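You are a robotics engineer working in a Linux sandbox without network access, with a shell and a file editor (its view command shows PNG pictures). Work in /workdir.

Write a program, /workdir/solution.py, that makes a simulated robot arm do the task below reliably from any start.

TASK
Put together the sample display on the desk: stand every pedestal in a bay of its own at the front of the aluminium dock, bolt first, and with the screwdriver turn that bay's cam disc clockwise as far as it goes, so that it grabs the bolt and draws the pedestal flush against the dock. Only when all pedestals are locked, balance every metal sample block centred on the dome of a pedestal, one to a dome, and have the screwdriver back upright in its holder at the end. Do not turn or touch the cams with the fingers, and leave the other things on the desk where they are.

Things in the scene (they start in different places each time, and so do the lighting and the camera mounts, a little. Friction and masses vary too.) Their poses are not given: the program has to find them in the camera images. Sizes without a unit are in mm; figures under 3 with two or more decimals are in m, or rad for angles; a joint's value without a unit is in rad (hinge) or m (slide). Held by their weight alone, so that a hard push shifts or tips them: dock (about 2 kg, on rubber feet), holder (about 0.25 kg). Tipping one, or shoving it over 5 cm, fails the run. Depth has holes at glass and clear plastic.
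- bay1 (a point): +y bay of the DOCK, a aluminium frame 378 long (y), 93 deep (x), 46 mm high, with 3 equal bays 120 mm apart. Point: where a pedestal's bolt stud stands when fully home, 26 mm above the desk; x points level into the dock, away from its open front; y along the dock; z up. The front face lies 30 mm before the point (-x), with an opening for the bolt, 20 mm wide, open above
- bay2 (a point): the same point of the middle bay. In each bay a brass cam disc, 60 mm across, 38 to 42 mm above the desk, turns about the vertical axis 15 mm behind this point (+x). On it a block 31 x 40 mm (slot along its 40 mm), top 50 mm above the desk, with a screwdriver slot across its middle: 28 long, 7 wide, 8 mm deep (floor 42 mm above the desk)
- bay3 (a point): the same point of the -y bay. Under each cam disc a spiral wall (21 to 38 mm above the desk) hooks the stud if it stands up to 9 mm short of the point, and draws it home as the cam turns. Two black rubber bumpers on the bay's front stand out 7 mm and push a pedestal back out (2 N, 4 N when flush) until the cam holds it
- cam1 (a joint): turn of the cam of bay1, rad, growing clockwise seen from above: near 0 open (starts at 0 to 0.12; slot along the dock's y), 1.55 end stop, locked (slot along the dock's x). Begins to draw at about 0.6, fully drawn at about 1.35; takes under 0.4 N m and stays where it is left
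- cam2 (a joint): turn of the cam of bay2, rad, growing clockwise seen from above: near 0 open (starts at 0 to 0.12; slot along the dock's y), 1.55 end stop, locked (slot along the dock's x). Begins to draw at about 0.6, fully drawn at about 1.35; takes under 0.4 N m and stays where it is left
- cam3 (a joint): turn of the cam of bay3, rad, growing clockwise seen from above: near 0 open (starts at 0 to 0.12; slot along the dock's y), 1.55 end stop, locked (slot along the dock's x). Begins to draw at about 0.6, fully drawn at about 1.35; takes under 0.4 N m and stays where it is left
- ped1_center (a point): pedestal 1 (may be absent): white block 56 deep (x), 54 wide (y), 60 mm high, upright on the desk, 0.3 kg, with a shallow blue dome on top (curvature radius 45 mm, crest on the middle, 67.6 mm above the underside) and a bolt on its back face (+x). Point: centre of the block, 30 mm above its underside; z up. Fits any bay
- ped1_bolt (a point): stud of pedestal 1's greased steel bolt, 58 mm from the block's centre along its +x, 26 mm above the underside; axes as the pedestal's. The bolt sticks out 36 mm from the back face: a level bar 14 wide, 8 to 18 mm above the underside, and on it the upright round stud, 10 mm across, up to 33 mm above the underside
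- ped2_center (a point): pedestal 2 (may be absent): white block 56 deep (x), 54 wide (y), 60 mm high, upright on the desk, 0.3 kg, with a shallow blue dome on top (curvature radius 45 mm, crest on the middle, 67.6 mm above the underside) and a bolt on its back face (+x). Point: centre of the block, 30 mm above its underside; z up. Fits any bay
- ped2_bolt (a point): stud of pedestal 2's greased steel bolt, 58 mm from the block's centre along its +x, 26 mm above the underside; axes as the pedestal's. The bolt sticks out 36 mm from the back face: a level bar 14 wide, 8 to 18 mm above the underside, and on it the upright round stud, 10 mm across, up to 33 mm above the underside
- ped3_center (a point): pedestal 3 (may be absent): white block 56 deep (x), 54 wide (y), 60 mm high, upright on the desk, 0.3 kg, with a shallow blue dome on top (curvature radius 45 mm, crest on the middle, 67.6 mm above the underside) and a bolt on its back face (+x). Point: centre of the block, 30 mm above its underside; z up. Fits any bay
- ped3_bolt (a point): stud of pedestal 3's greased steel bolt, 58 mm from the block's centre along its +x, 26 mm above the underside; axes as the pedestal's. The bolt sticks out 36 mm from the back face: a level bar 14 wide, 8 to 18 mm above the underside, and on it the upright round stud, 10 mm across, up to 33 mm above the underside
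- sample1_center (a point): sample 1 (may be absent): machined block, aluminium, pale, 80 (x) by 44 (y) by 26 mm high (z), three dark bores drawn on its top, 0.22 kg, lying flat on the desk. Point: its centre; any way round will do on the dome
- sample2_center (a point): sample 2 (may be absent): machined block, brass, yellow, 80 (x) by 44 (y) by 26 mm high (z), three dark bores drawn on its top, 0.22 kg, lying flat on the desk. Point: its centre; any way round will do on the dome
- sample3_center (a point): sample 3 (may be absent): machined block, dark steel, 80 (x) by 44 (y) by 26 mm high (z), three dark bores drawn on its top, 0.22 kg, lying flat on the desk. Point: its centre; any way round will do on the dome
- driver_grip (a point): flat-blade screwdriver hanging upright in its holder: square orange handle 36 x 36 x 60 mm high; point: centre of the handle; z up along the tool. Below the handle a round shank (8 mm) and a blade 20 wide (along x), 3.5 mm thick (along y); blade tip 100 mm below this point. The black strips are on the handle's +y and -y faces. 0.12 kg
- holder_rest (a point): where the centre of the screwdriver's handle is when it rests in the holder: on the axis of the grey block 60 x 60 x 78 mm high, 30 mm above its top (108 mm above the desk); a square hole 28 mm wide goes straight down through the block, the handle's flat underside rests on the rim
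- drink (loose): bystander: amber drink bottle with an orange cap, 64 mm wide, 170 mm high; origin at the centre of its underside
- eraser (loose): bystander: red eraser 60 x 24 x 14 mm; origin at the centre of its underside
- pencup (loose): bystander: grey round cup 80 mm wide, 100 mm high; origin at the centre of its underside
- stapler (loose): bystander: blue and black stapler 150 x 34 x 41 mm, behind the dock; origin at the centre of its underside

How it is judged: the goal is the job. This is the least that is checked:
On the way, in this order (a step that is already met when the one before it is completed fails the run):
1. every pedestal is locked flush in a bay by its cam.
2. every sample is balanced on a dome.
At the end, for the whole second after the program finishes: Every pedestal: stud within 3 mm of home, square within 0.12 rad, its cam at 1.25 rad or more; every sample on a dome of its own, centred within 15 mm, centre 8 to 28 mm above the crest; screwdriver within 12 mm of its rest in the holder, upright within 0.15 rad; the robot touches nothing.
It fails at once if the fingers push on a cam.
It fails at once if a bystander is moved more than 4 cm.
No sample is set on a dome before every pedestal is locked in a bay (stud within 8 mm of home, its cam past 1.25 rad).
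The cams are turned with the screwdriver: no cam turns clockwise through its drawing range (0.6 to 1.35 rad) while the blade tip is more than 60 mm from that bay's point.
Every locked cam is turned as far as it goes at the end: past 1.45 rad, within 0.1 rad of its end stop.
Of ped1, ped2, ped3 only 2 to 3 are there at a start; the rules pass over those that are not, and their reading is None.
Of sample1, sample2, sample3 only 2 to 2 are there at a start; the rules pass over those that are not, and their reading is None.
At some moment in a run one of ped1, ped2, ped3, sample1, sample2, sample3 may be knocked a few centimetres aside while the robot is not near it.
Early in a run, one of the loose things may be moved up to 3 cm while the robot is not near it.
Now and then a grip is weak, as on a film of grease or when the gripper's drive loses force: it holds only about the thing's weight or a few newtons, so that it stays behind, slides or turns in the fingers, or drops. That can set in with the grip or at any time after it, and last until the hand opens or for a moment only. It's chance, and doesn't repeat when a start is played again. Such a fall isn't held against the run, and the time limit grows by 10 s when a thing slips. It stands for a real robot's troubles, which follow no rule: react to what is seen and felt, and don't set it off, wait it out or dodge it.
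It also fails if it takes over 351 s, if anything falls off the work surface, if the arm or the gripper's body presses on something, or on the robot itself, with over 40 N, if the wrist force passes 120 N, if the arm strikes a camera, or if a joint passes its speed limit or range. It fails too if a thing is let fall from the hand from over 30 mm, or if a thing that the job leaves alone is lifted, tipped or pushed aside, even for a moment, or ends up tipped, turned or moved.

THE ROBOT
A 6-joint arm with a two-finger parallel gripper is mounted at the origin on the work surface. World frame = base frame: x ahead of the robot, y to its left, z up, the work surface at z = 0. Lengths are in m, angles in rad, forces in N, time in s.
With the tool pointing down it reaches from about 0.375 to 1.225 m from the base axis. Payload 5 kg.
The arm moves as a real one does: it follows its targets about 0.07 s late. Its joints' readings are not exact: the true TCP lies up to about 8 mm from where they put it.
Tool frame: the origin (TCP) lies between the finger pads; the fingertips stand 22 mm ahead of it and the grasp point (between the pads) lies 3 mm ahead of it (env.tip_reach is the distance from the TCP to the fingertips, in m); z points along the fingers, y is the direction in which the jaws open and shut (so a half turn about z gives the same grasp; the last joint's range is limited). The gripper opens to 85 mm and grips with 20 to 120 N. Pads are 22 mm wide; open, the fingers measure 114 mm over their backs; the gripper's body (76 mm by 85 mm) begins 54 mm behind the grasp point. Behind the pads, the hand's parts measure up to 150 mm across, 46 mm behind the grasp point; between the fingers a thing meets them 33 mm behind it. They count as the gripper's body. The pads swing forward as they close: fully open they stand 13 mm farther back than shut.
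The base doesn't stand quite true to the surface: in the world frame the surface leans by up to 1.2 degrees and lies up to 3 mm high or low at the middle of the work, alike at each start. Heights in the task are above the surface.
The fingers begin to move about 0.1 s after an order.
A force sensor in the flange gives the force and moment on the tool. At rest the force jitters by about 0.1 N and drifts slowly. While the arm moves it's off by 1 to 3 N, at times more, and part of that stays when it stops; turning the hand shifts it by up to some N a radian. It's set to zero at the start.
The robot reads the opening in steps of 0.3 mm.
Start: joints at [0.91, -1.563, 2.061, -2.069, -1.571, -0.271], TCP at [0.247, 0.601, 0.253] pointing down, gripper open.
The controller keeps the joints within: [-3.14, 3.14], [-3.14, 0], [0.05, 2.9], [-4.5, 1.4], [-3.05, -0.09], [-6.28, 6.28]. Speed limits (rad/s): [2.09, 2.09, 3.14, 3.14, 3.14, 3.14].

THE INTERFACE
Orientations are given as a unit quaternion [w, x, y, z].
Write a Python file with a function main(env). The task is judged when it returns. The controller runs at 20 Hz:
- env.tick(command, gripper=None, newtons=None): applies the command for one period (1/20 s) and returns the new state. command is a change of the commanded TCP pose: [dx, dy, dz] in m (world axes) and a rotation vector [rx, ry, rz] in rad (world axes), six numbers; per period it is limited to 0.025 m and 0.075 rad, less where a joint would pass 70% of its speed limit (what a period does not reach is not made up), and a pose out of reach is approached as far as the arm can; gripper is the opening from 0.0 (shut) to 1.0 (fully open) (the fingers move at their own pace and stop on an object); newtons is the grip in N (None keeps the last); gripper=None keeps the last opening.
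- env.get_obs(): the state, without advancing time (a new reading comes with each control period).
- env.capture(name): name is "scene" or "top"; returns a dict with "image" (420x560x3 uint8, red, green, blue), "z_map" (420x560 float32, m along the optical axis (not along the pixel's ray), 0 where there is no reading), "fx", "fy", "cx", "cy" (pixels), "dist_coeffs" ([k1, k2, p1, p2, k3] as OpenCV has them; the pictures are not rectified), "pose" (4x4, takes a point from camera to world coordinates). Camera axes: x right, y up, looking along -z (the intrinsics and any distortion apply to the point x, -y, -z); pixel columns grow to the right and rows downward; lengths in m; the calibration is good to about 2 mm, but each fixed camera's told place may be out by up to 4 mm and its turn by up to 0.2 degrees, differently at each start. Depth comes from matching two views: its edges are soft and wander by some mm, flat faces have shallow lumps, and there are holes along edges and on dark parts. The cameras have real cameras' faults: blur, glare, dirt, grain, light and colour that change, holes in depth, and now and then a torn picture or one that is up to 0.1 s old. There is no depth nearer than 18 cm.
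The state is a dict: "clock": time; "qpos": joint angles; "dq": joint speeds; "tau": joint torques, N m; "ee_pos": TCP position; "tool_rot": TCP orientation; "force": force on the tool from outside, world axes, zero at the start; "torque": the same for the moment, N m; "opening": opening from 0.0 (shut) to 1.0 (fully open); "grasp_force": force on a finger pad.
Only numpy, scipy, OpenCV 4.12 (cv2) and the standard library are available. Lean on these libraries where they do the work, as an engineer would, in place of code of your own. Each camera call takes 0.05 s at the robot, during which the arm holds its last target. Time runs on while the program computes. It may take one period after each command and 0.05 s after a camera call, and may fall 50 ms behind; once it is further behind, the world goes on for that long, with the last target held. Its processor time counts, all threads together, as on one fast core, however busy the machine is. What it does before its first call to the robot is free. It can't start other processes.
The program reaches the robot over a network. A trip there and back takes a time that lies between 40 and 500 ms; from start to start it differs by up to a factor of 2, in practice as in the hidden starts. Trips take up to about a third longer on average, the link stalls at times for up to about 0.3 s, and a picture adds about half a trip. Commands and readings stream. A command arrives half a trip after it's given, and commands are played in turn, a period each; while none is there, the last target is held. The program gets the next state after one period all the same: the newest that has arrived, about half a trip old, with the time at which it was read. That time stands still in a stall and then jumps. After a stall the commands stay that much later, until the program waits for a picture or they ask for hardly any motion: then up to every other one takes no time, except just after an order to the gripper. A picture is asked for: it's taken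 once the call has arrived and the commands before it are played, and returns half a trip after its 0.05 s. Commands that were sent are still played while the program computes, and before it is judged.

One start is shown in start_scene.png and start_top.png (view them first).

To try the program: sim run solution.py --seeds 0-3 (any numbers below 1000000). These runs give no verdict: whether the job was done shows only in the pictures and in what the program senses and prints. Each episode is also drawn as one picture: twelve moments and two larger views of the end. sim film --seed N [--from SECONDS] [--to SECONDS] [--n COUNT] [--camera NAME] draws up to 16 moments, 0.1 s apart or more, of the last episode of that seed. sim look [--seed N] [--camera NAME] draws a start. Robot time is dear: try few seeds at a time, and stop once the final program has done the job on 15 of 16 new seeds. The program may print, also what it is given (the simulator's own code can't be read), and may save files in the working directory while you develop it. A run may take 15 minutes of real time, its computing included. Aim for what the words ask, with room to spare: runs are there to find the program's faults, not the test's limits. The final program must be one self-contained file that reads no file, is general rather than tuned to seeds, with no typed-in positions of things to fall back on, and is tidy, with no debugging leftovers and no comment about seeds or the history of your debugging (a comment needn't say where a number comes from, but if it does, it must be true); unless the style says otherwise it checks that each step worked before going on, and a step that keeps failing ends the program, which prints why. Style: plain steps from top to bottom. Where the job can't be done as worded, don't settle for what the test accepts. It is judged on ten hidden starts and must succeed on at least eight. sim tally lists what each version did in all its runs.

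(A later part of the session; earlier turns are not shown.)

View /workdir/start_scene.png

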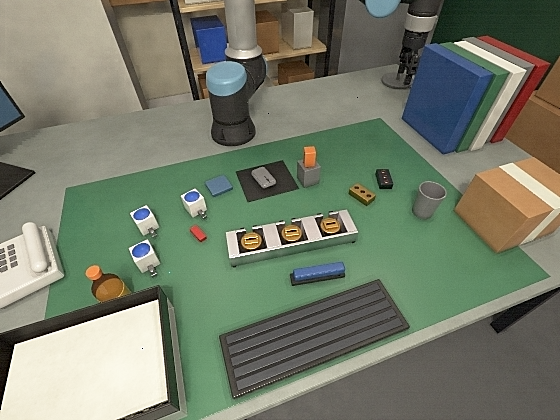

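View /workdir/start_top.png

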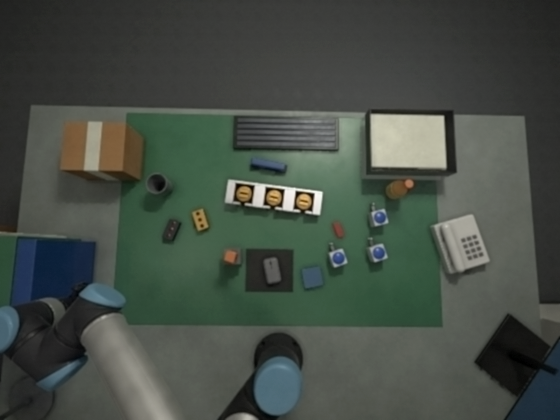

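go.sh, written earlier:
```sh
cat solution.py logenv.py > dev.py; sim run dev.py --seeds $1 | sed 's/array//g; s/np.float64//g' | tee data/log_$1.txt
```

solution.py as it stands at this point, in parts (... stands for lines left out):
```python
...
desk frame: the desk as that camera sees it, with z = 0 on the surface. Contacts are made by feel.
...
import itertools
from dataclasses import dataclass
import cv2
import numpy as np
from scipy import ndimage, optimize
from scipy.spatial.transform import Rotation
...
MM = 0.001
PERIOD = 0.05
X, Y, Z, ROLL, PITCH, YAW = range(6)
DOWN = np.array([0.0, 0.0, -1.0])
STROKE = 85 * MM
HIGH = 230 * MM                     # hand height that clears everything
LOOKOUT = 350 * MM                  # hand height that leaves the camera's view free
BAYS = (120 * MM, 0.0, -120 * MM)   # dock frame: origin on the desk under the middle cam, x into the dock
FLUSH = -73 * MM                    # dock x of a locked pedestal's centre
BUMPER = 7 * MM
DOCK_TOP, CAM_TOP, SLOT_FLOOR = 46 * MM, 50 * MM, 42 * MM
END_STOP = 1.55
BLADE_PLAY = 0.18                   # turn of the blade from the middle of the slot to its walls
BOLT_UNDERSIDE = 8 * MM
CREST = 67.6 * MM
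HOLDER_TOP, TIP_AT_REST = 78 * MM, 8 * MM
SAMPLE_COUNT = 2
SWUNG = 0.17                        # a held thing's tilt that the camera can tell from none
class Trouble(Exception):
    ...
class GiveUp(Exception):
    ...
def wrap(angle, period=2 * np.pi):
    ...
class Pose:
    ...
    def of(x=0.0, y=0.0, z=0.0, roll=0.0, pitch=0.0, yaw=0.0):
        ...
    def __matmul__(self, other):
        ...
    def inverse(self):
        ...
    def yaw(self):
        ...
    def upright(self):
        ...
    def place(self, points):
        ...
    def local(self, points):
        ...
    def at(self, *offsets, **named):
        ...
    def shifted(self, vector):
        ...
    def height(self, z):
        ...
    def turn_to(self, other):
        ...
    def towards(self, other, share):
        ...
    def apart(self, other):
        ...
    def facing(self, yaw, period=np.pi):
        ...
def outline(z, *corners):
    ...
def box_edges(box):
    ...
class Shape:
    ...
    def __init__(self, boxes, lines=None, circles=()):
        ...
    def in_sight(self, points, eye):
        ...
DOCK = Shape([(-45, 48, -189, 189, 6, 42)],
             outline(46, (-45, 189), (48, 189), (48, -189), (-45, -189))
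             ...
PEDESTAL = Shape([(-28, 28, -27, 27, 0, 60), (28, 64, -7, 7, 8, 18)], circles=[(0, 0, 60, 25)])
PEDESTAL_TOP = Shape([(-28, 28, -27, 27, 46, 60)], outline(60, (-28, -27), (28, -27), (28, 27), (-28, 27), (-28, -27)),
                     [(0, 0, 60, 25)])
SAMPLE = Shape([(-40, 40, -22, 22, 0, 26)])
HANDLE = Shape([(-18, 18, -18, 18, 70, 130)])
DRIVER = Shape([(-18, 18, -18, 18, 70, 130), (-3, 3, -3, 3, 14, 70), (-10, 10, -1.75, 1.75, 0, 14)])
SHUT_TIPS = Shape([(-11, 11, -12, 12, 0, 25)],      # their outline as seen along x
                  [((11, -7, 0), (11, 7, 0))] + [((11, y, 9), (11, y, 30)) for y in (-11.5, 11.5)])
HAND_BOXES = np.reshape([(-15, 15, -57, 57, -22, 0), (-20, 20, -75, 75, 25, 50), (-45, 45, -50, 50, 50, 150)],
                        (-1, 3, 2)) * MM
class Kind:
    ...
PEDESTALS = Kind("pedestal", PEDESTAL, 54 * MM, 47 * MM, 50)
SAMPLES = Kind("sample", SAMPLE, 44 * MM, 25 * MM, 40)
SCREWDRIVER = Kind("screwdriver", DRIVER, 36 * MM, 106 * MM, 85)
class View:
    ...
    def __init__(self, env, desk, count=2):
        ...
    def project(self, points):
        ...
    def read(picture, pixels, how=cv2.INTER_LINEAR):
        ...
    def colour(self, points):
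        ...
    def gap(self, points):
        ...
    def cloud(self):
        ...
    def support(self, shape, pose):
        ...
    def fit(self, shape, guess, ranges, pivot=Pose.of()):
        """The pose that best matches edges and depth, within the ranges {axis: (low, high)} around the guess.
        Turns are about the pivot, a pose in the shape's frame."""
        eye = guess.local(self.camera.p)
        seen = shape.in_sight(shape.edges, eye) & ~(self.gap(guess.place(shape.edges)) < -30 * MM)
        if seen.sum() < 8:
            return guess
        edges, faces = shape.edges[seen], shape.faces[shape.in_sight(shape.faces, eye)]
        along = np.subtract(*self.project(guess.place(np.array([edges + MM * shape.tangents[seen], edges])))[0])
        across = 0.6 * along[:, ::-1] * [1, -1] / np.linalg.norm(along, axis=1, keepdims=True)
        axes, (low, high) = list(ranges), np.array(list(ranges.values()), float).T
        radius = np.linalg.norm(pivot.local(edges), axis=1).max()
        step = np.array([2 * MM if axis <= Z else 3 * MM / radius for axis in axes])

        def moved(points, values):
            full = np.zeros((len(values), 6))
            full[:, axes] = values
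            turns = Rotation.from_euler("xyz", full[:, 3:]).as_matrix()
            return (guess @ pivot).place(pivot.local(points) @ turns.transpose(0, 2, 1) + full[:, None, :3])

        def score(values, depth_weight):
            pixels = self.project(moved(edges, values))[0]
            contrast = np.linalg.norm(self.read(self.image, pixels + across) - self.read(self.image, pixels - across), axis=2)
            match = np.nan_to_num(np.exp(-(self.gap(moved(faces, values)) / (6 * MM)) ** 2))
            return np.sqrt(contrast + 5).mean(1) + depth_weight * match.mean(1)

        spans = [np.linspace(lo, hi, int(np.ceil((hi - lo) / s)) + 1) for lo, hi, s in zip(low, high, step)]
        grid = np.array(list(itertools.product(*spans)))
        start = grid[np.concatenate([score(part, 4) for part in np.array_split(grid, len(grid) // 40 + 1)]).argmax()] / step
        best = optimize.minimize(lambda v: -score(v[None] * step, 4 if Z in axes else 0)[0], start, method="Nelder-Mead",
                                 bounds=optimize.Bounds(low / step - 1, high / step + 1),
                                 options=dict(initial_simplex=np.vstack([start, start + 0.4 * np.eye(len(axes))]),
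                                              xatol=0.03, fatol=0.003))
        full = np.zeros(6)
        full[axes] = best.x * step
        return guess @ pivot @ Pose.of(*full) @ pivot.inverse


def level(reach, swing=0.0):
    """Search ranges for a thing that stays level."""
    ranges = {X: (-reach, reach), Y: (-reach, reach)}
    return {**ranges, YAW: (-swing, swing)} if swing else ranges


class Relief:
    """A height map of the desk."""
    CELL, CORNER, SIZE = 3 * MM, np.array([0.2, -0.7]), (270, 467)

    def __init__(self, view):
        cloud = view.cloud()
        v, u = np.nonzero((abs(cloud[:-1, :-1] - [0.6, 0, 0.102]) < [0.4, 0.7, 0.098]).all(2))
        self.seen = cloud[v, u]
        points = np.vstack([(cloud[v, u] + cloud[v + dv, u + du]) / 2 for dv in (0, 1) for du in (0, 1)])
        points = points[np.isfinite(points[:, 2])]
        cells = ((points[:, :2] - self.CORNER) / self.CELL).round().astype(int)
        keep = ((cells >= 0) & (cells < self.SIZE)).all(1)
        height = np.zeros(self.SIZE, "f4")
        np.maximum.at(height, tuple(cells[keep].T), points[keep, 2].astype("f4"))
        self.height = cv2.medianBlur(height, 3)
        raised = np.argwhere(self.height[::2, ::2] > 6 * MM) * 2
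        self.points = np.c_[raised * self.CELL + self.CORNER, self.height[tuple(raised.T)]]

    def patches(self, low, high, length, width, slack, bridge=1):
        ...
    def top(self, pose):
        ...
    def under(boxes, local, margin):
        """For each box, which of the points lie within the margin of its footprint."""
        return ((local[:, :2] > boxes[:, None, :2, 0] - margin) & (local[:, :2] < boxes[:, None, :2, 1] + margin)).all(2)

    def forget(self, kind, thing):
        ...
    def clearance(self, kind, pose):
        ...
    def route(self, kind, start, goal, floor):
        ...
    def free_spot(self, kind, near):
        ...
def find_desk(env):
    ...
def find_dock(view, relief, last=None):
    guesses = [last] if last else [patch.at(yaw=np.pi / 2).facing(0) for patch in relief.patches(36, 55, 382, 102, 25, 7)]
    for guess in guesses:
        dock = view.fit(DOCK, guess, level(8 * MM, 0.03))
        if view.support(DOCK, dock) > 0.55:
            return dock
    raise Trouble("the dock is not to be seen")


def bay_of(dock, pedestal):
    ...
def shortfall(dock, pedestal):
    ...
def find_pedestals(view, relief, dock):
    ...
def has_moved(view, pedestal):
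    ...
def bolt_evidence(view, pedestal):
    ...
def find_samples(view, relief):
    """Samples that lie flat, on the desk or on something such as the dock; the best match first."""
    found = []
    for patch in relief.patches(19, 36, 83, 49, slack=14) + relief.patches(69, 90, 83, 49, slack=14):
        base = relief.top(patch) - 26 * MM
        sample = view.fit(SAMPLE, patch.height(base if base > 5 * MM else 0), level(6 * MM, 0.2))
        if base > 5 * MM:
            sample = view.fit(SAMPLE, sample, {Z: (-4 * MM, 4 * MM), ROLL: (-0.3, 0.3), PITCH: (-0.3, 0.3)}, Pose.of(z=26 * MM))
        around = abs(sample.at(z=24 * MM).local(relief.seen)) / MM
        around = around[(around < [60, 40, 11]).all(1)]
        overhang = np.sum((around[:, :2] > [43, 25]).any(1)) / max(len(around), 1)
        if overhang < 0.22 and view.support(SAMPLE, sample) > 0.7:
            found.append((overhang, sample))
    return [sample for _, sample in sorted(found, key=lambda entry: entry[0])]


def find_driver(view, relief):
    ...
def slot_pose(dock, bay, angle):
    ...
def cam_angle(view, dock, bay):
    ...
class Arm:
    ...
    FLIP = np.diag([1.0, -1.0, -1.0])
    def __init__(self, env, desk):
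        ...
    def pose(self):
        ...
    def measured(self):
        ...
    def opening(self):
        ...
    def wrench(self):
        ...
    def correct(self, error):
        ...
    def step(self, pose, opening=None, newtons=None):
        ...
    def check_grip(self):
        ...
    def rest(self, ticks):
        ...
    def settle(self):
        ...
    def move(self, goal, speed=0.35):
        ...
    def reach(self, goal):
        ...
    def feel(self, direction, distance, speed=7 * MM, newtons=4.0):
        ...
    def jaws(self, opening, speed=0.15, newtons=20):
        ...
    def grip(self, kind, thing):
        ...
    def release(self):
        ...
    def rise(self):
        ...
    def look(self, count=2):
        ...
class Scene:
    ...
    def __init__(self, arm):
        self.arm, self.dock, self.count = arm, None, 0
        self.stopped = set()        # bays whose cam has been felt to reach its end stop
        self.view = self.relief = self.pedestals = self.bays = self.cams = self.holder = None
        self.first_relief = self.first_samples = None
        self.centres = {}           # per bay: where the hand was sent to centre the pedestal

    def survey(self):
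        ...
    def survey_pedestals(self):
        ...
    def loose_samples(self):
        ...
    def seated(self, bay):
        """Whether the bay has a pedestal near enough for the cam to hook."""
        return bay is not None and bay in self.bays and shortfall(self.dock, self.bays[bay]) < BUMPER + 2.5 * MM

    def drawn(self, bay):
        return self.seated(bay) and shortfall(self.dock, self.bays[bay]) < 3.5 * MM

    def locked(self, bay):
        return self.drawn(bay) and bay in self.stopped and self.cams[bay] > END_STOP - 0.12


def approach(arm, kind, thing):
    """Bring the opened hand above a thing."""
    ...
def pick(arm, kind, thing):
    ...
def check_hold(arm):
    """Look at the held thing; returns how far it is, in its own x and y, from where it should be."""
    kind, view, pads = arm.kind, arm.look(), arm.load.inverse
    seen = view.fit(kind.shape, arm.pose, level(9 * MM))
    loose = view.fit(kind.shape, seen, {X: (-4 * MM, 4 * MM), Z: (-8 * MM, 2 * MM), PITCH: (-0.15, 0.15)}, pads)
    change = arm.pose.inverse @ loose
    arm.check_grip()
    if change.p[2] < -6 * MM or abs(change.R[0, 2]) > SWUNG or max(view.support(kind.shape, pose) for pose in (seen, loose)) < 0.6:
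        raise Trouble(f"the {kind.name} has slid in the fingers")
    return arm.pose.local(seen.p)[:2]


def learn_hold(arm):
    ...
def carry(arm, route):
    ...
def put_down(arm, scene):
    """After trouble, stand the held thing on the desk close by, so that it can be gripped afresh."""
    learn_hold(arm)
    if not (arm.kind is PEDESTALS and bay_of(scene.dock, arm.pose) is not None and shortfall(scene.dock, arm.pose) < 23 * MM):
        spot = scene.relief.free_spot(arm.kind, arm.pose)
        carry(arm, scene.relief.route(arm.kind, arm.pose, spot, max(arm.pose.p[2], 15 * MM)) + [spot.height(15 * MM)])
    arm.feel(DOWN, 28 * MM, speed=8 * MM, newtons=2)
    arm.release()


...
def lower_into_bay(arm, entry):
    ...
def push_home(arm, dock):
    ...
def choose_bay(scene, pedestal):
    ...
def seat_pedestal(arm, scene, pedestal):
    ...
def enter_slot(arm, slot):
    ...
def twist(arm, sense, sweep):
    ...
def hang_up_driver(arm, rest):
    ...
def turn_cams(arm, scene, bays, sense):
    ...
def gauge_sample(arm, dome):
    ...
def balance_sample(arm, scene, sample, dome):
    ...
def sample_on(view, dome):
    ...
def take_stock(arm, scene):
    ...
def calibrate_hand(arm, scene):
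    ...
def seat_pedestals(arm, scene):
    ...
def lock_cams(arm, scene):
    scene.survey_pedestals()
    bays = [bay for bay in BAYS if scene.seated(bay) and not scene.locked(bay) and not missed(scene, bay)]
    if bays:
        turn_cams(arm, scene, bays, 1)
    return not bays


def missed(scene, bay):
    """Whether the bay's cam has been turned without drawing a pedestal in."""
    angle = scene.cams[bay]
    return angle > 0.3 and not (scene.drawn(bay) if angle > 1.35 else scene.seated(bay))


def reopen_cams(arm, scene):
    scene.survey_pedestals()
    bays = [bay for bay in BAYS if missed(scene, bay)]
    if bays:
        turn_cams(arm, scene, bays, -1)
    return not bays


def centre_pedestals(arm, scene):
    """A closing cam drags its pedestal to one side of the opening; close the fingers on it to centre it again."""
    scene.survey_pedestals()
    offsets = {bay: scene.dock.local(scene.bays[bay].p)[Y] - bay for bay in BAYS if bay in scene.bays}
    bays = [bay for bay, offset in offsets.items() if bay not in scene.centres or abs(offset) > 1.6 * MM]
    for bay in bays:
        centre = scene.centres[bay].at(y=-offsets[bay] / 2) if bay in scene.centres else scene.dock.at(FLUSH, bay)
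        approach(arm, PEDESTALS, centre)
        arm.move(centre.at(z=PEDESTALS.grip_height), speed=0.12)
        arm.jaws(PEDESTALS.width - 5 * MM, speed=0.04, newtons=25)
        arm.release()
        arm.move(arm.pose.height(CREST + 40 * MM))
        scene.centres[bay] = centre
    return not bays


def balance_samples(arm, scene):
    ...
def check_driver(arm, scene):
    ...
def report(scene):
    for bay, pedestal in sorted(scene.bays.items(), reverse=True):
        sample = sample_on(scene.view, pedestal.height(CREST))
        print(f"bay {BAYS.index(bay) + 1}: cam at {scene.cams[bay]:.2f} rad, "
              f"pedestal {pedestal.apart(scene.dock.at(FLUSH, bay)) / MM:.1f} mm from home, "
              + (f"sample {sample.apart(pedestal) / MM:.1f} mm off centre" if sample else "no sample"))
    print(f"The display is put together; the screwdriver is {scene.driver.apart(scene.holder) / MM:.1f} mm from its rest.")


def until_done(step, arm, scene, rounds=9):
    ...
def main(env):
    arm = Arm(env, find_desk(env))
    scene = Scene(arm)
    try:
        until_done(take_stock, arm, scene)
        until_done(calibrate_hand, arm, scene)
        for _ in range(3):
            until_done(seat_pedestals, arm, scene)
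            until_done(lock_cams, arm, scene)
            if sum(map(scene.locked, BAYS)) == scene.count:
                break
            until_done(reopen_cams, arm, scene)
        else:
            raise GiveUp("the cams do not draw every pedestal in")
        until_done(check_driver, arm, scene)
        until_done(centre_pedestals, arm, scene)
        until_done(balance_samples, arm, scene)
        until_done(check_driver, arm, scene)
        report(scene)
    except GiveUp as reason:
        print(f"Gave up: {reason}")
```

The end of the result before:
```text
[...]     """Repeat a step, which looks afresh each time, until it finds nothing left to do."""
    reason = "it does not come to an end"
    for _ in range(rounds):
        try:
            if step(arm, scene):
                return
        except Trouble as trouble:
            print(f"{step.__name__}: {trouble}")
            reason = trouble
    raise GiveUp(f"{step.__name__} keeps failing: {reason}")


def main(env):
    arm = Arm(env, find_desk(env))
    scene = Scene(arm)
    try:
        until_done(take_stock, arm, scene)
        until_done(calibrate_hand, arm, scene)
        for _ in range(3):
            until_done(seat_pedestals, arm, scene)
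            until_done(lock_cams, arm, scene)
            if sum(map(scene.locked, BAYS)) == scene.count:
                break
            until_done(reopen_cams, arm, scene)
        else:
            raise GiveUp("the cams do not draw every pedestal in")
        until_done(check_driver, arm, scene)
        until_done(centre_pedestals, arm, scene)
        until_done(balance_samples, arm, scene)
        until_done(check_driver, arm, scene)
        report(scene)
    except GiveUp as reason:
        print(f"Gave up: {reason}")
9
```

```bash
cd /workdir; python3 - <<'E'
s=open('solution.py').read()
def rep(a,b):
    global s
    assert a in s,a
    s=s.replace(a,b)
def between(a,b,new):
    global s
    i=s.index(a); j=s.index(b,i); s=s[:i]+new+s[j:]
rep("""            contrast = np.linalg.norm(self.read(self.image, pixels + across) - self.read(self.image, pixels - across), axis=2)
""","""            change = self.read(self.image, pixels + across) - self.read(self.image, pixels - across)
""")
rep("np.sqrt(contrast + 5)","np.sqrt(np.linalg.norm(change, axis=2) + 5)")
between("        start = grid[np.conc","        full = np.zeros(6)","""        scores = np.concatenate([score(part, 4) for part in np.array_split(grid, len(grid) // 40 + 1)])
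        start = grid[scores.argmax()] / step
        simplex = np.vstack([start, start + 0.4 * np.eye(len(axes))])
        depth_weight = 4 if Z in axes else 0    # at a known height the edges alone are more exact
        best = optimize.minimize(lambda v: -score(v[None] * step, depth_weight)[0], start, method="Nelder-Mead",
                                 bounds=optimize.Bounds(low / step - 1, high / step + 1),
                                 options=dict(initial_simplex=simplex, xatol=0.03, fatol=0.003))
""")
between('    """A height map of the desk."""',"        height = np.zeros(self.SIZE",'''    """A height map of the desk in front of the robot."""
    CELL, CORNER, SIZE = 3 * MM, np.array([0.2, -0.7]), (270, 467)

    def __init__(self, view):
        cloud = view.cloud()
        low, high = np.r_[self.CORNER, 4 * MM], np.r_[self.CORNER + self.CELL * np.array(self.SIZE), 0.2]
        v, u = np.nonzero(((cloud > low) & (cloud < high)).all(2)[:-1, :-1])
        self.seen = cloud[v, u]
        points = np.vstack([(self.seen + cloud[v + dv, u + du]) / 2 for dv in (0, 1) for du in (0, 1)])
        points = points[np.isfinite(points[:, 2])]
        cells = ((points[:, :2] - self.CORNER) / self.CELL).round().astype(int)
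        keep = ((cells >= 0) & (cells < self.SIZE)).all(1)
''')
rep("""        return ((local[:, :2] > boxes[:, None, :2, 0] - margin) & (local[:, :2] < boxes[:, None, :2, 1] + margin)).all(2)
""","""        low, high = boxes[:, None, :2, 0] - margin, boxes[:, None, :2, 1] + margin
        return ((local[:, :2] > low) & (local[:, :2] < high)).all(2)
""")
rep("""    guesses = [last] if last else [patch.at(yaw=np.pi / 2).facing(0) for patch in relief.patches(36, 55, 382, 102, 25, 7)]
    for guess in guesses:
""",'''    """The dock, its open front towards the robot; near its last pose if that is known."""
    patches = [] if last else relief.patches(36, 55, 382, 102, slack=25, bridge=7)
    for guess in [last] if last else [patch.at(yaw=np.pi / 2).facing(0) for patch in patches]:
''')
rep("""            sample = view.fit(SAMPLE, sample, {Z: (-4 * MM, 4 * MM), ROLL: (-0.3, 0.3), PITCH: (-0.3, 0.3)}, Pose.of(z=26 * MM))
""","""            leaning = {Z: (-4 * MM, 4 * MM), ROLL: (-0.3, 0.3), PITCH: (-0.3, 0.3)}
            sample = view.fit(SAMPLE, sample, leaning, Pose.of(z=26 * MM))
""")
rep("""    if change.p[2] < -6 * MM or abs(change.R[0, 2]) > SWUNG or max(view.support(kind.shape, pose) for pose in (seen, loose)) < 0.6:
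""","""    support = max(view.support(kind.shape, seen), view.support(kind.shape, loose))
    if change.p[2] < -6 * MM or abs(change.R[0, 2]) > SWUNG or support < 0.6:
""")
rep("""    if not (arm.kind is PEDESTALS and bay_of(scene.dock, arm.pose) is not None and shortfall(scene.dock, arm.pose) < 23 * MM):
""","""    in_bay = arm.kind is PEDESTALS and bay_of(scene.dock, arm.pose) is not None
    if not (in_bay and shortfall(scene.dock, arm.pose) < 23 * MM):      # a stud under the cam cannot be lifted out
""")
rep("""    print(f"The display is put together; the screwdriver is {scene.driver.apart(scene.holder) / MM:.1f} mm from its rest.")
""","""    print(f"screwdriver {scene.driver.apart(scene.holder) / MM:.1f} mm from its rest; the display is put together")
""")
rep("self.cams = self.holder = None\n","self.cams = None\n        self.holder = self.driver = None    # the screwdriver as first found, and as last checked\n")
rep("    def locked(self, bay):",'''    def missed(self, bay):
        """Whether the bay's cam has been turned without drawing a pedestal in."""
        return self.cams[bay] > 0.3 and not (self.drawn(bay) if self.cams[bay] > 1.35 else self.seated(bay))

    def all_locked(self):
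        return sum(map(self.locked, BAYS)) == self.count

    def locked(self, bay):''')
between("def missed(scene","def reopen_cams","")
s=s.replace("missed(scene, bay)","scene.missed(bay)")
rep("if sum(map(scene.locked, BAYS)) == scene.count:","if scene.all_locked():")
rep("""    offsets = {bay: scene.dock""","""    if not scene.all_locked():
        raise Trouble("a pedestal is no longer locked")
    offsets = {bay: scene.dock""")
open('solution.py','w').write(s)
E
awk 'length>120' solution.py; sed -n 318,680p solution.py; time sh go.sh 10-17
```

```text

    def route(self, kind, start, goal, floor):
        """Waypoints that carry a thing from start to goal, low but clear of everything else."""
        start = start.upright
        sideways = np.cross(DOWN, goal.p - start.p) / max(start.apart(goal), MM)
        options = []
        for detour in (0, 0.05, -0.05, 0.1, -0.1):
            corners = [start, start.towards(goal, 0.5).shifted(detour * sideways), goal] if detour else [start, goal]
            z = max(floor, *(self.clearance(kind, a.towards(b, share)) for a, b in zip(corners, corners[1:])
                             for share in np.linspace(0, 1, int(a.apart(b) / 0.025) + 2)))
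            options.append((z + 0.3 * abs(detour), [corner.height(z) for corner in corners]))
        return min(options, key=lambda option: option[0])[1]

    def free_spot(self, kind, near):
        """The nearest place, well within the arm's reach, where a thing can be stood on the desk."""
        steps = np.linspace(-0.2, 0.2, 21)
        spots = [near.upright.height(0).shifted([x, y, 0]) for x in steps for y in steps]
        for spot in sorted(spots, key=near.apart):
            if 0.4 < np.linalg.norm(spot.p) < 0.8 and self.clearance(kind, spot) == 0:
                return spot
        raise GiveUp(f"there is no room to put the {kind.name} down")


def find_desk(env):
    """The desk frame in the world, from the plane that most depth points within the arm's reach lie on."""
    points = View(env, Pose.of(), 3).cloud()[::2, ::2].reshape(-1, 3)
    points = points[(abs(points[:, 2]) < 0.025) & (np.linalg.norm(points, axis=1) < 0.85) & (points[:, 0] > 0.3)]
    basis, near = np.c_[points[:, :2], np.ones(len(points))], np.ones(len(points), bool)
    for limit in (8, 5, 3, 3, 3):
        plane = np.linalg.lstsq(basis[near], points[near, 2], rcond=None)[0]
        near = abs(basis @ plane - points[:, 2]) < limit * MM
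    return Pose.of(z=plane[2], roll=plane[1], pitch=-plane[0])


def find_dock(view, relief, last=None):
    """The dock, its open front towards the robot; near its last pose if that is known."""
    patches = [] if last else relief.patches(36, 55, 382, 102, slack=25, bridge=7)
    for guess in [last] if last else [patch.at(yaw=np.pi / 2).facing(0) for patch in patches]:
        dock = view.fit(DOCK, guess, level(8 * MM, 0.03))
        if view.support(DOCK, dock) > 0.55:
            return dock
    raise Trouble("the dock is not to be seen")


def bay_of(dock, pedestal):
    """The bay that the pedestal's bolt is in, or None."""
    x, y, _ = dock.local(pedestal.at(60 * MM).p)
    return next((bay for bay in BAYS if -45 * MM < x < 0 and abs(y - bay) < 12 * MM), None)


def shortfall(dock, pedestal):
    """How far the pedestal stands short of flush."""
    return FLUSH - dock.local(pedestal.p)[0]


def find_pedestals(view, relief, dock):
    found = []
    for patch in relief.patches(53, 75, 56, 54, slack=14):
        top = view.fit(PEDESTAL_TOP, patch, level(8 * MM, 0.3))
        dome = view.colour(top.place(np.array([(x, y, 66) for x in (-9, 0, 9) for y in (-9, 0, 9)]) * MM))
        if np.median(dome[:, 2] / (dome[:, 0] + 1)) < 1.1 or view.support(PEDESTAL_TOP, top) < 0.6:
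            continue
        docked = top.facing(dock.yaw, np.pi / 2)
        turns = [top.at(yaw=quarter * np.pi / 2) for quarter in range(4)]
        free = max(turns, key=lambda pose: bolt_evidence(view, pose))
        if bay_of(dock, docked) is not None and abs(wrap(docked.yaw - dock.yaw)) < 0.3:
            found.append(view.fit(PEDESTAL_TOP, docked, level(2 * MM, 0.03)))
        else:
            found.append(view.fit(PEDESTAL, free, level(2 * MM, 0.08)))
    return found


def has_moved(view, pedestal):
    """Whether the camera sees past much of where the pedestal's top was."""
    top = np.array([(x, y, 60) for x in range(-22, 23, 4) for y in range(-22, 23, 4)]) * MM
    gap = view.gap(pedestal.place(top))
    return np.mean(gap > 20 * MM) > 0.15


def bolt_evidence(view, pedestal):
    """Near 1 if a bolt is seen where this pose has it, near -1 if the desk is, 0 if that place is hidden."""
    gap = view.gap(pedestal.place(np.array([(x, y, 18) for x in range(36, 62, 4) for y in (-2, 2)]) * MM))
    return np.mean(abs(gap + 3 * MM) < 14 * MM) - np.mean(gap > 14 * MM)


def find_samples(view, relief):
    """Samples that lie flat, on the desk or on something such as the dock; the best match first."""
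    found = []
    for patch in relief.patches(19, 36, 83, 49, slack=14) + relief.patches(69, 90, 83, 49, slack=14):
        base = relief.top(patch) - 26 * MM
        sample = view.fit(SAMPLE, patch.height(base if base > 5 * MM else 0), level(6 * MM, 0.2))
        if base > 5 * MM:
            leaning = {Z: (-4 * MM, 4 * MM), ROLL: (-0.3, 0.3), PITCH: (-0.3, 0.3)}
            sample = view.fit(SAMPLE, sample, leaning, Pose.of(z=26 * MM))
        around = abs(sample.at(z=24 * MM).local(relief.seen)) / MM
        around = around[(around < [60, 40, 11]).all(1)]
        overhang = np.sum((around[:, :2] > [43, 25]).any(1)) / max(len(around), 1)
        if overhang < 0.22 and view.support(SAMPLE, sample) > 0.7:
            found.append((overhang, sample))
    return [sample for _, sample in sorted(found, key=lambda entry: entry[0])]


def find_driver(view, relief):
    """The screwdriver resting in its holder."""
    for patch in relief.patches(122, 150, 34, 32, slack=16):
        driver = view.fit(HANDLE, patch.height(TIP_AT_REST), level(9 * MM, np.pi / 4))
        to_camera = view.camera.p - driver.p
        driver = driver.facing(np.arctan2(to_camera[1], to_camera[0]), np.pi / 2)
        face = view.colour(driver.place(np.array([[(18, y, z) for z in range(85, 116, 5)] for y in (-13, 0, 13)]) * MM))
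        left, middle, right = np.median(face[..., 0], axis=1)
        if face[..., 0].mean() > 1.2 * face[..., 2].mean() and view.support(HANDLE, driver) > 0.6:
            has_strip = middle < 0.7 * (left + right) / 2
            return driver.at(yaw=np.pi / 2 * has_strip).facing(0)
    raise Trouble("the screwdriver is not to be seen in its holder")


def slot_pose(dock, bay, angle):
    return dock.at(0, bay, yaw=np.pi / 2 - angle)


def cam_angle(view, dock, bay):
    """The cam's turn, from the direction in which its top is darkest."""
    angles = np.arange(-0.5, 2.1, 0.01)
    slot = np.array([(x, y, 50) for x in np.linspace(-12, 12, 17) for y in (-2, 0, 2)]) * MM
    brightness = view.colour(np.array([slot_pose(dock, bay, angle).place(slot) for angle in angles])).mean((1, 2))
    return angles[ndimage.gaussian_filter1d(brightness, 8).argmin()]


# ---------------------------------------------------------------- moving and feeling

class Arm:
    """Moves the held thing's frame, or the hand's (the TCP, with z up the fingers) when nothing is held."""
    FLIP = np.diag([1.0, -1.0, -1.0])

    def __init__(self, env, desk):
        self.env, self.desk, self.state = env, desk, env.get_obs()
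        self.offset = np.zeros(3)       # where the camera sees the hand, less where the joints put it
        self.kind, self.load = None, Pose.of()      # what is held, and its pose in the hand
        self.squeeze, self.weakened = 0.0, False    # the pad force being watched, and whether it has dipped
        self.hand = self.measured

    @property
    def pose(self):
        return self.hand @ self.load

    @property
    def measured(self):
        R = Rotation.from_quat(np.roll(self.state["tool_rot"], -1)).as_matrix() @ self.FLIP
        return (self.desk.inverse @ Pose(self.state["ee_pos"], R)).shifted(self.offset) @ self.load

    @property
    def opening(self):
        return self.state["opening"] * STROKE

    @property
    def wrench(self):
        """Force and twist on the held thing. The sideways force is taken from the wrist moment, which is steadier."""
        moment, lever = self.state["torque"] @ self.desk.R, 0.22 - self.load.p[2]
        return np.array([-moment[1] / lever, moment[0] / lever, (self.state["force"] @ self.desk.R)[2], moment[2]])

    def correct(self, error):
        self.offset = self.offset + error
        self.hand = self.hand.shifted(error)

    def step(self, pose, opening=None, newtons=None):
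        hand = pose @ self.load.inverse
        command = np.r_[self.desk.R @ (hand.p - self.hand.p), self.desk.R @ self.hand.turn_to(hand)]
        self.state = self.env.tick(command, None if opening is None else opening / STROKE, newtons)
        self.hand = Pose(hand.p, Rotation.from_matrix(hand.R).as_matrix())     # keeps R a true rotation
        if self.kind and self.opening < self.kind.width - 9 * MM:
            name = self.kind.name
            self.release()
            raise Trouble(f"the {name} slipped out of the fingers")
        self.weakened |= self.state["grasp_force"] < 0.65 * self.squeeze

    def check_grip(self):
        if self.weakened:
            self.squeeze, self.weakened = 0.0, False
            raise Trouble(f"the grip on the {self.kind.name} weakened")

    def rest(self, ticks):
        """Wait for the arm to stand still; returns the mean wrench."""
        still = []
        for _ in range(40):
            clock = self.state["clock"]
            self.step(self.pose)
            if abs(self.state["dq"]).max() > 0.012:
                still = []
            elif self.state["clock"] > clock:
                still.append(self.wrench)
            if len(still) >= ticks:
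                break
        return np.mean(still[-3:] or [self.wrench], 0)

    def settle(self):
        """Wait for the arm to arrive where it was last sent; returns the mean wrench there."""
        for _ in range(30):
            if np.linalg.norm(self.measured.p - self.pose.p) < 0.8 * MM:
                break
            self.step(self.pose)
        return self.rest(3)

    def move(self, goal, speed=0.35):
        start = self.pose
        distance, angle = np.linalg.norm(goal.p - start.p), np.linalg.norm(start.turn_to(goal))
        seconds = max(np.pi / 2 * distance / speed, np.pi / 2 * angle / 1.1, np.sqrt(4 * distance), np.sqrt(angle), 0.1)
        for phase in np.linspace(0, np.pi, int(np.ceil(seconds / PERIOD)) + 1)[1:]:
            if goal.p[2] < start.p[2] - MM:
                self.check_grip()
            self.step(start.towards(goal, (1 - np.cos(phase)) / 2))
        self.check_grip()

    def reach(self, goal):
        """Move through free space and make sure that the arm got there."""
        for _ in range(3):
            self.move(goal)
            self.settle()
            if np.linalg.norm(self.measured.p - goal.p) < 2 * MM and np.linalg.norm(self.measured.turn_to(goal)) < 0.01:
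                return
            self.hand = self.measured @ self.load.inverse
        raise Trouble(f"the arm does not reach {goal.p.round(3)}")

    def feel(self, direction, distance, speed=7 * MM, newtons=4.0):
        """Creep until something resists and stop there, just touching. Returns whether anything did."""
        free = self.settle()[:3]
        start, origin, gone = self.pose, self.measured.p, 0.0
        for _ in range(int(3 * distance / speed / PERIOD) + 20):
            arrived = (self.measured.p - origin) @ direction
            if (free - self.wrench[:3]) @ direction > newtons:
                if (free - self.rest(2)[:3]) @ direction > 0.7 * newtons:
                    self.move(start.shifted(arrived * direction))
                    return True
            elif arrived > distance - 0.3 * MM:
                break
            gone = max(gone, min(gone + speed * PERIOD, distance, arrived + 0.25 * speed))
            self.step(start.shifted(gone * direction))
        return False

    def jaws(self, opening, speed=0.15, newtons=20):
        for value in np.linspace(self.opening, opening, int(abs(opening - self.opening) / speed / PERIOD) + 2)[1:]:
            self.step(self.pose, value, newtons)
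        self.rest(6)

    def grip(self, kind, thing):
        """Close gently on the thing, then squeeze."""
        self.jaws(kind.width - 5 * MM, speed=0.04)
        self.step(self.pose, 0.0, kind.newtons)
        for _ in range(20):
            if self.state["grasp_force"] < 0.7 * kind.newtons:
                self.step(self.pose)
        self.rest(3)
        opening, force = self.opening, self.state["grasp_force"]
        if abs(opening - kind.width) > 4 * MM or force < 0.7 * kind.newtons:
            self.release()
            raise Trouble(f"a poor grip on a {kind.name}: {opening / MM:.0f} mm, {force:.0f} N")
        self.kind, self.load, self.squeeze = kind, self.hand.inverse @ thing, force

    def release(self):
        self.kind, self.load, self.squeeze, self.weakened = None, Pose.of(), 0.0, False
        self.jaws(min(self.opening + 5 * MM, STROKE), speed=0.02, newtons=None)
        self.jaws(min(self.opening + 12 * MM, STROKE))

    def rise(self):
        self.move(self.pose.upright.height(LOOKOUT), speed=0.45)

    def look(self, count=2):
        self.settle()
        return View(self.env, self.desk, count)


# ---------------------------------------------------------------- handling things

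class Scene:
    """What is where, as of the last survey."""

    def __init__(self, arm):
        self.arm, self.dock, self.count = arm, None, 0
        self.stopped = set()        # bays whose cam has been felt to reach its end stop
        self.view = self.relief = self.pedestals = self.bays = self.cams = None
        self.holder = self.driver = None    # the screwdriver as first found, and as last checked
        self.first_relief = self.first_samples = None
        self.centres = {}           # per bay: where the hand was sent to centre the pedestal

    def survey(self):
        """Lift the empty hand out of the way and look at the desk and the dock."""
        self.arm.rise()
        self.view = self.arm.look(3)
        self.relief = Relief(self.view)
        self.dock = find_dock(self.view, self.relief, self.dock)
        self.cams = {bay: cam_angle(self.view, self.dock, bay) for bay in BAYS}

    def survey_pedestals(self):
        self.survey()
        self.pedestals = find_pedestals(self.view, self.relief, self.dock)
        self.bays = {bay_of(self.dock, pedestal): pedestal for pedestal in self.pedestals}
        self.count = max(self.count, len(self.pedestals), 2)
        if len(self.pedestals) < self.count:
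            raise Trouble(f"only {len(self.pedestals)} of {self.count} pedestals are to be seen standing")

    def loose_samples(self):
        """Samples yet to be placed. What has lain there from the start and was no sample then is passed over."""
        return [sample for sample in find_samples(self.view, self.relief)
                if min(map(sample.apart, self.first_samples)) < 60 * MM
                or abs(self.first_relief.top(sample) - self.relief.top(sample)) > 10 * MM]

    def seated(self, bay):
        """Whether the bay has a pedestal near enough for the cam to hook."""
        return bay is not None and bay in self.bays and shortfall(self.dock, self.bays[bay]) < BUMPER + 2.5 * MM

    def drawn(self, bay):
        return self.seated(bay) and shortfall(self.dock, self.bays[bay]) < 3.5 * MM

    def missed(self, bay):
        """Whether the bay's cam has been turned without drawing a pedestal in."""
        return self.cams[bay] > 0.3 and not (self.drawn(bay) if self.cams[bay] > 1.35 else self.seated(bay))

    def all_locked(self):
        return sum(map(self.locked, BAYS)) == self.count

    def locked(self, bay):
        return self.drawn(bay) and bay in self.stopped and self.cams[bay] > END_STOP - 0.12


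def approach(arm, kind, thing):
    """Bring the opened hand above a thing."""
    hover = thing.at(z=kind.shape.boxes[:, 2].max() + 45 * MM)
    arm.step(arm.pose, min(kind.width + 26 * MM, STROKE), 20)
    arm.move(hover.height(min(arm.pose.p[2], HIGH)))
    arm.reach(hover)


def pick(arm, kind, thing):
    """Grip a thing from above, after a last look at it from close by."""
    approach(arm, kind, thing)
    view, shape = arm.look(1), HANDLE if kind is SCREWDRIVER else kind.shape
    if view.support(shape, thing) < 0.6 or view.fit(shape, thing, level(8 * MM)).apart(thing) > 6 * MM:
        raise Trouble(f"the {kind.name} is no longer where it was")
    arm.move(thing.at(z=kind.grip_height), speed=0.12)
    arm.grip(kind, thing)


def check_hold(arm):
    """Look at the held thing; returns how far it is, in its own x and y, from where it should be."""
    kind, view, pads = arm.kind, arm.look(), arm.load.inverse
    seen = view.fit(kind.shape, arm.pose, level(9 * MM))
    loose = view.fit(kind.shape, seen, {X: (-4 * MM, 4 * MM), Z: (-8 * MM, 2 * MM), PITCH: (-0.15, 0.15)}, pads)
    change = arm.pose.inverse @ loose
    arm.check_grip()
    support = max(view.support(kind.shape, seen), view.support(kind.shape, loose))
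    if change.p[2] < -6 * MM or abs(change.R[0, 2]) > SWUNG or support < 0.6:
        raise Trouble(f"the {kind.name} has slid in the fingers")
    return arm.pose.local(seen.p)[:2]


def learn_hold(arm):
    """After a slip, see how the thing now hangs in the fingers."""
    arm.squeeze, arm.weakened = 0.0, False
    shape, view, pads = arm.kind.shape, arm.look(), arm.load.inverse
    seen = view.fit(shape, arm.pose, {X: (-10 * MM, 10 * MM), Z: (-34 * MM, 4 * MM), PITCH: (-0.6, 0.6)}, pads)
    seen = view.fit(shape, seen, level(7 * MM))
    seen = view.fit(shape, seen, {X: (-4 * MM, 4 * MM), Z: (-6 * MM, 6 * MM), PITCH: (-0.1, 0.1)}, pads)
    change = arm.pose.inverse @ seen
    if view.support(shape, seen) > 0.6:
seed 10: ran (193.63 s, 5.44 s of it while the program computed)
  peaks (forces smoothed over 0.04 s; joint_speed as a share of its limit): {'wrist_N': 30.39, 'joint_speed': 0.39}
  printed:
    31.2   !! grasp force 53.27183783054352 33.961631655693054 53.28026932084309
    37.2 seat_pedestals: the grip on the pedestal weakened
    192.0 bay 2: cam at 1.54 rad, pedestal 0.5 mm from home, sample 0.4 mm off centre
    192.0 bay 3: cam at 1.54 rad, pedestal 0.6 mm from home, sample 1.0 mm off centre
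    192.0 screwdriver 1.3 mm from its rest; the display is put together
    /workdir/data/run_24798674703.pkl 80 shots
seed 11: ran (214.98 s, 4.83 s of it while the program computed)
  peaks (forces smoothed over 0.04 s; joint_speed as a share of its limit): {'wrist_N': 33.05, 'joint_speed': 0.39}
  printed:
    213.3 bay 1: cam at 1.56 rad, pedestal 1.1 mm from home, no sample
    213.3 bay 2: cam at 1.56 rad, pedestal 0.7 mm from home, sample 0.6 mm off centre
    213.4 bay 3: cam at 1.55 rad, pedestal 0.4 mm from home, sample 2.8 mm off centre
    213.4 screwdriver 0.3 mm from its rest; the display is put together
    /workdir/data/run_24851880751.pkl 79 shots
seed 12: ran (171.42 s, 5.41 s of it while the program computed)
  peaks (forces smoothed over 0.04 s; joint_speed as a share of its limit): {'wrist_N': 31.68, 'joint_speed': 0.39}
  printed:
    16.6 seat_pedestals: only 1 of 2 pedestals are to be seen standing
    169.9 bay 2: cam at 1.54 rad, pedestal 1.3 mm from home, sample 0.3 mm off centre
    169.9 bay 3: cam at 1.55 rad, pedestal 0.8 mm from home, sample 1.2 mm off centre
    169.9 screwdriver 0.8 mm from its rest; the display is put together
    /workdir/data/run_24756199780.pkl 73 shots
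seed 13: ran (253.25 s, 5.69 s of it while the program computed)
  peaks (forces smoothed over 0.04 s; joint_speed as a share of its limit): {'wrist_N': 30.27, 'joint_speed': 0.44}
  printed:
    83.4   !! grasp force 52.171361446380615 37.81827986240387 53.28026932084309
    90.5 seat_pedestals: the grip on the pedestal weakened
    205.1 balance_samples: a poor grip on a sample: 44 mm, 14 N
    251.3 bay 1: cam at 1.56 rad, pedestal 0.7 mm from home, no sample
    251.3 bay 2: cam at 1.55 rad, pedestal 1.0 mm from home, sample 1.7 mm off centre
    251.4 bay 3: cam at 1.56 rad, pedestal 1.1 mm from home, sample 1.6 mm off centre
    251.4 screwdriver 0.7 mm from its rest; the display is put together
    /workdir/data/run_24927975962.pkl 95 shots
seed 14: ran (217.22 s, 5.0 s of it while the program computed)
  peaks (forces smoothed over 0.04 s; joint_speed as a share of its limit): {'wrist_N': 28.59, 'joint_speed': 0.4}
  printed:
    215.2 bay 1: cam at 1.57 rad, pedestal 1.6 mm from home, no sample
    215.2 bay 2: cam at 1.55 rad, pedestal 1.0 mm from home, sample 1.1 mm off centre
    215.2 bay 3: cam at 1.56 rad, pedestal 1.1 mm from home, sample 1.1 mm off centre
    215.2 screwdriver 3.2 mm from its rest; the display is put together
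    /workdir/data/run_25145038398.pkl 79 shots
seed 15: ran (232.17 s, 5.4 s of it while the program computed)
  peaks (forces smoothed over 0.04 s; joint_speed as a share of its limit): {'wrist_N': 29.9, 'joint_speed': 0.48}
  printed:
    47.3 seat_pedestals: a poor grip on a pedestal: 54 mm, 10 N
    230.5 bay 1: cam at 1.55 rad, pedestal 1.0 mm from home, no sample
    230.5 bay 2: cam at 1.54 rad, pedestal 0.7 mm from home, sample 1.4 mm off centre
    230.5 bay 3: cam at 1.55 rad, pedestal 0.7 mm from home, sample 0.4 mm off centre
    230.5 screwdriver 0.4 mm from its rest; the display is put together
    /workdir/data/run_25201996388.pkl 83 shots
seed 16: ran (259.0 s, 6.95 s of it while the program computed)
  peaks (forces smoothed over 0.04 s; joint_speed as a share of its limit): {'wrist_N': 38.36, 'joint_speed': 0.47}
  printed:
    45.4 seat_pedestals: the bolt does not go into the opening
    71.5 seat_pedestals: the bolt does not go into the opening
    98.8 seat_pedestals: the bolt does not go into the opening
    124.8 seat_pedestals: the bolt does not go into the opening
    151.7 seat_pedestals: the bolt does not go into the opening
    177.3 seat_pedestals: the bolt does not go into the opening
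    204.2 seat_pedestals: the bolt does not go into the opening
    230.3 seat_pedestals: the bolt does not go into the opening
    257.2 seat_pedestals: the bolt does not go into the opening
    257.2 Gave up: seat_pedestals keeps failing: the bolt does not go into the opening
    /workdir/data/run_25227338260.pkl 99 shots
seed 17: ran (192.37 s, 4.74 s of it while the program computed)
  peaks (forces smoothed over 0.04 s; joint_speed as a share of its limit): {'wrist_N': 30.06, 'joint_speed': 0.41}
  printed:
    27.6 seat_pedestals: a poor grip on a pedestal: 54 mm, 19 N
    190.8 bay 2: cam at 1.56 rad, pedestal 0.8 mm from home, sample 0.5 mm off centre
    190.8 bay 3: cam at 1.56 rad, pedestal 1.0 mm from home, sample 1.6 mm off centre
    190.8 screwdriver 2.3 mm from its rest; the display is put together
    /workdir/data/run_25255037071.pkl 74 shots
seed 10 drawn, picture: /workdir/pics/film_31_10.png
seed 11 drawn, picture: /workdir/pics/film_31_11.png
seed 12 drawn, picture: /workdir/pics/film_31_12.png
seed 13 drawn, picture: /workdir/pics/film_31_13.png
seed 14 drawn, picture: /workdir/pics/film_31_14.png
seed 15 drawn, picture: /workdir/pics/film_31_15.png
seed 16 drawn, picture: /workdir/pics/film_31_16.png
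seed 17 drawn, picture: /workdir/pics/film_31_17.png
8 run

real	15m34.250s
user	0m0.088s
sys	0m0.041s
```

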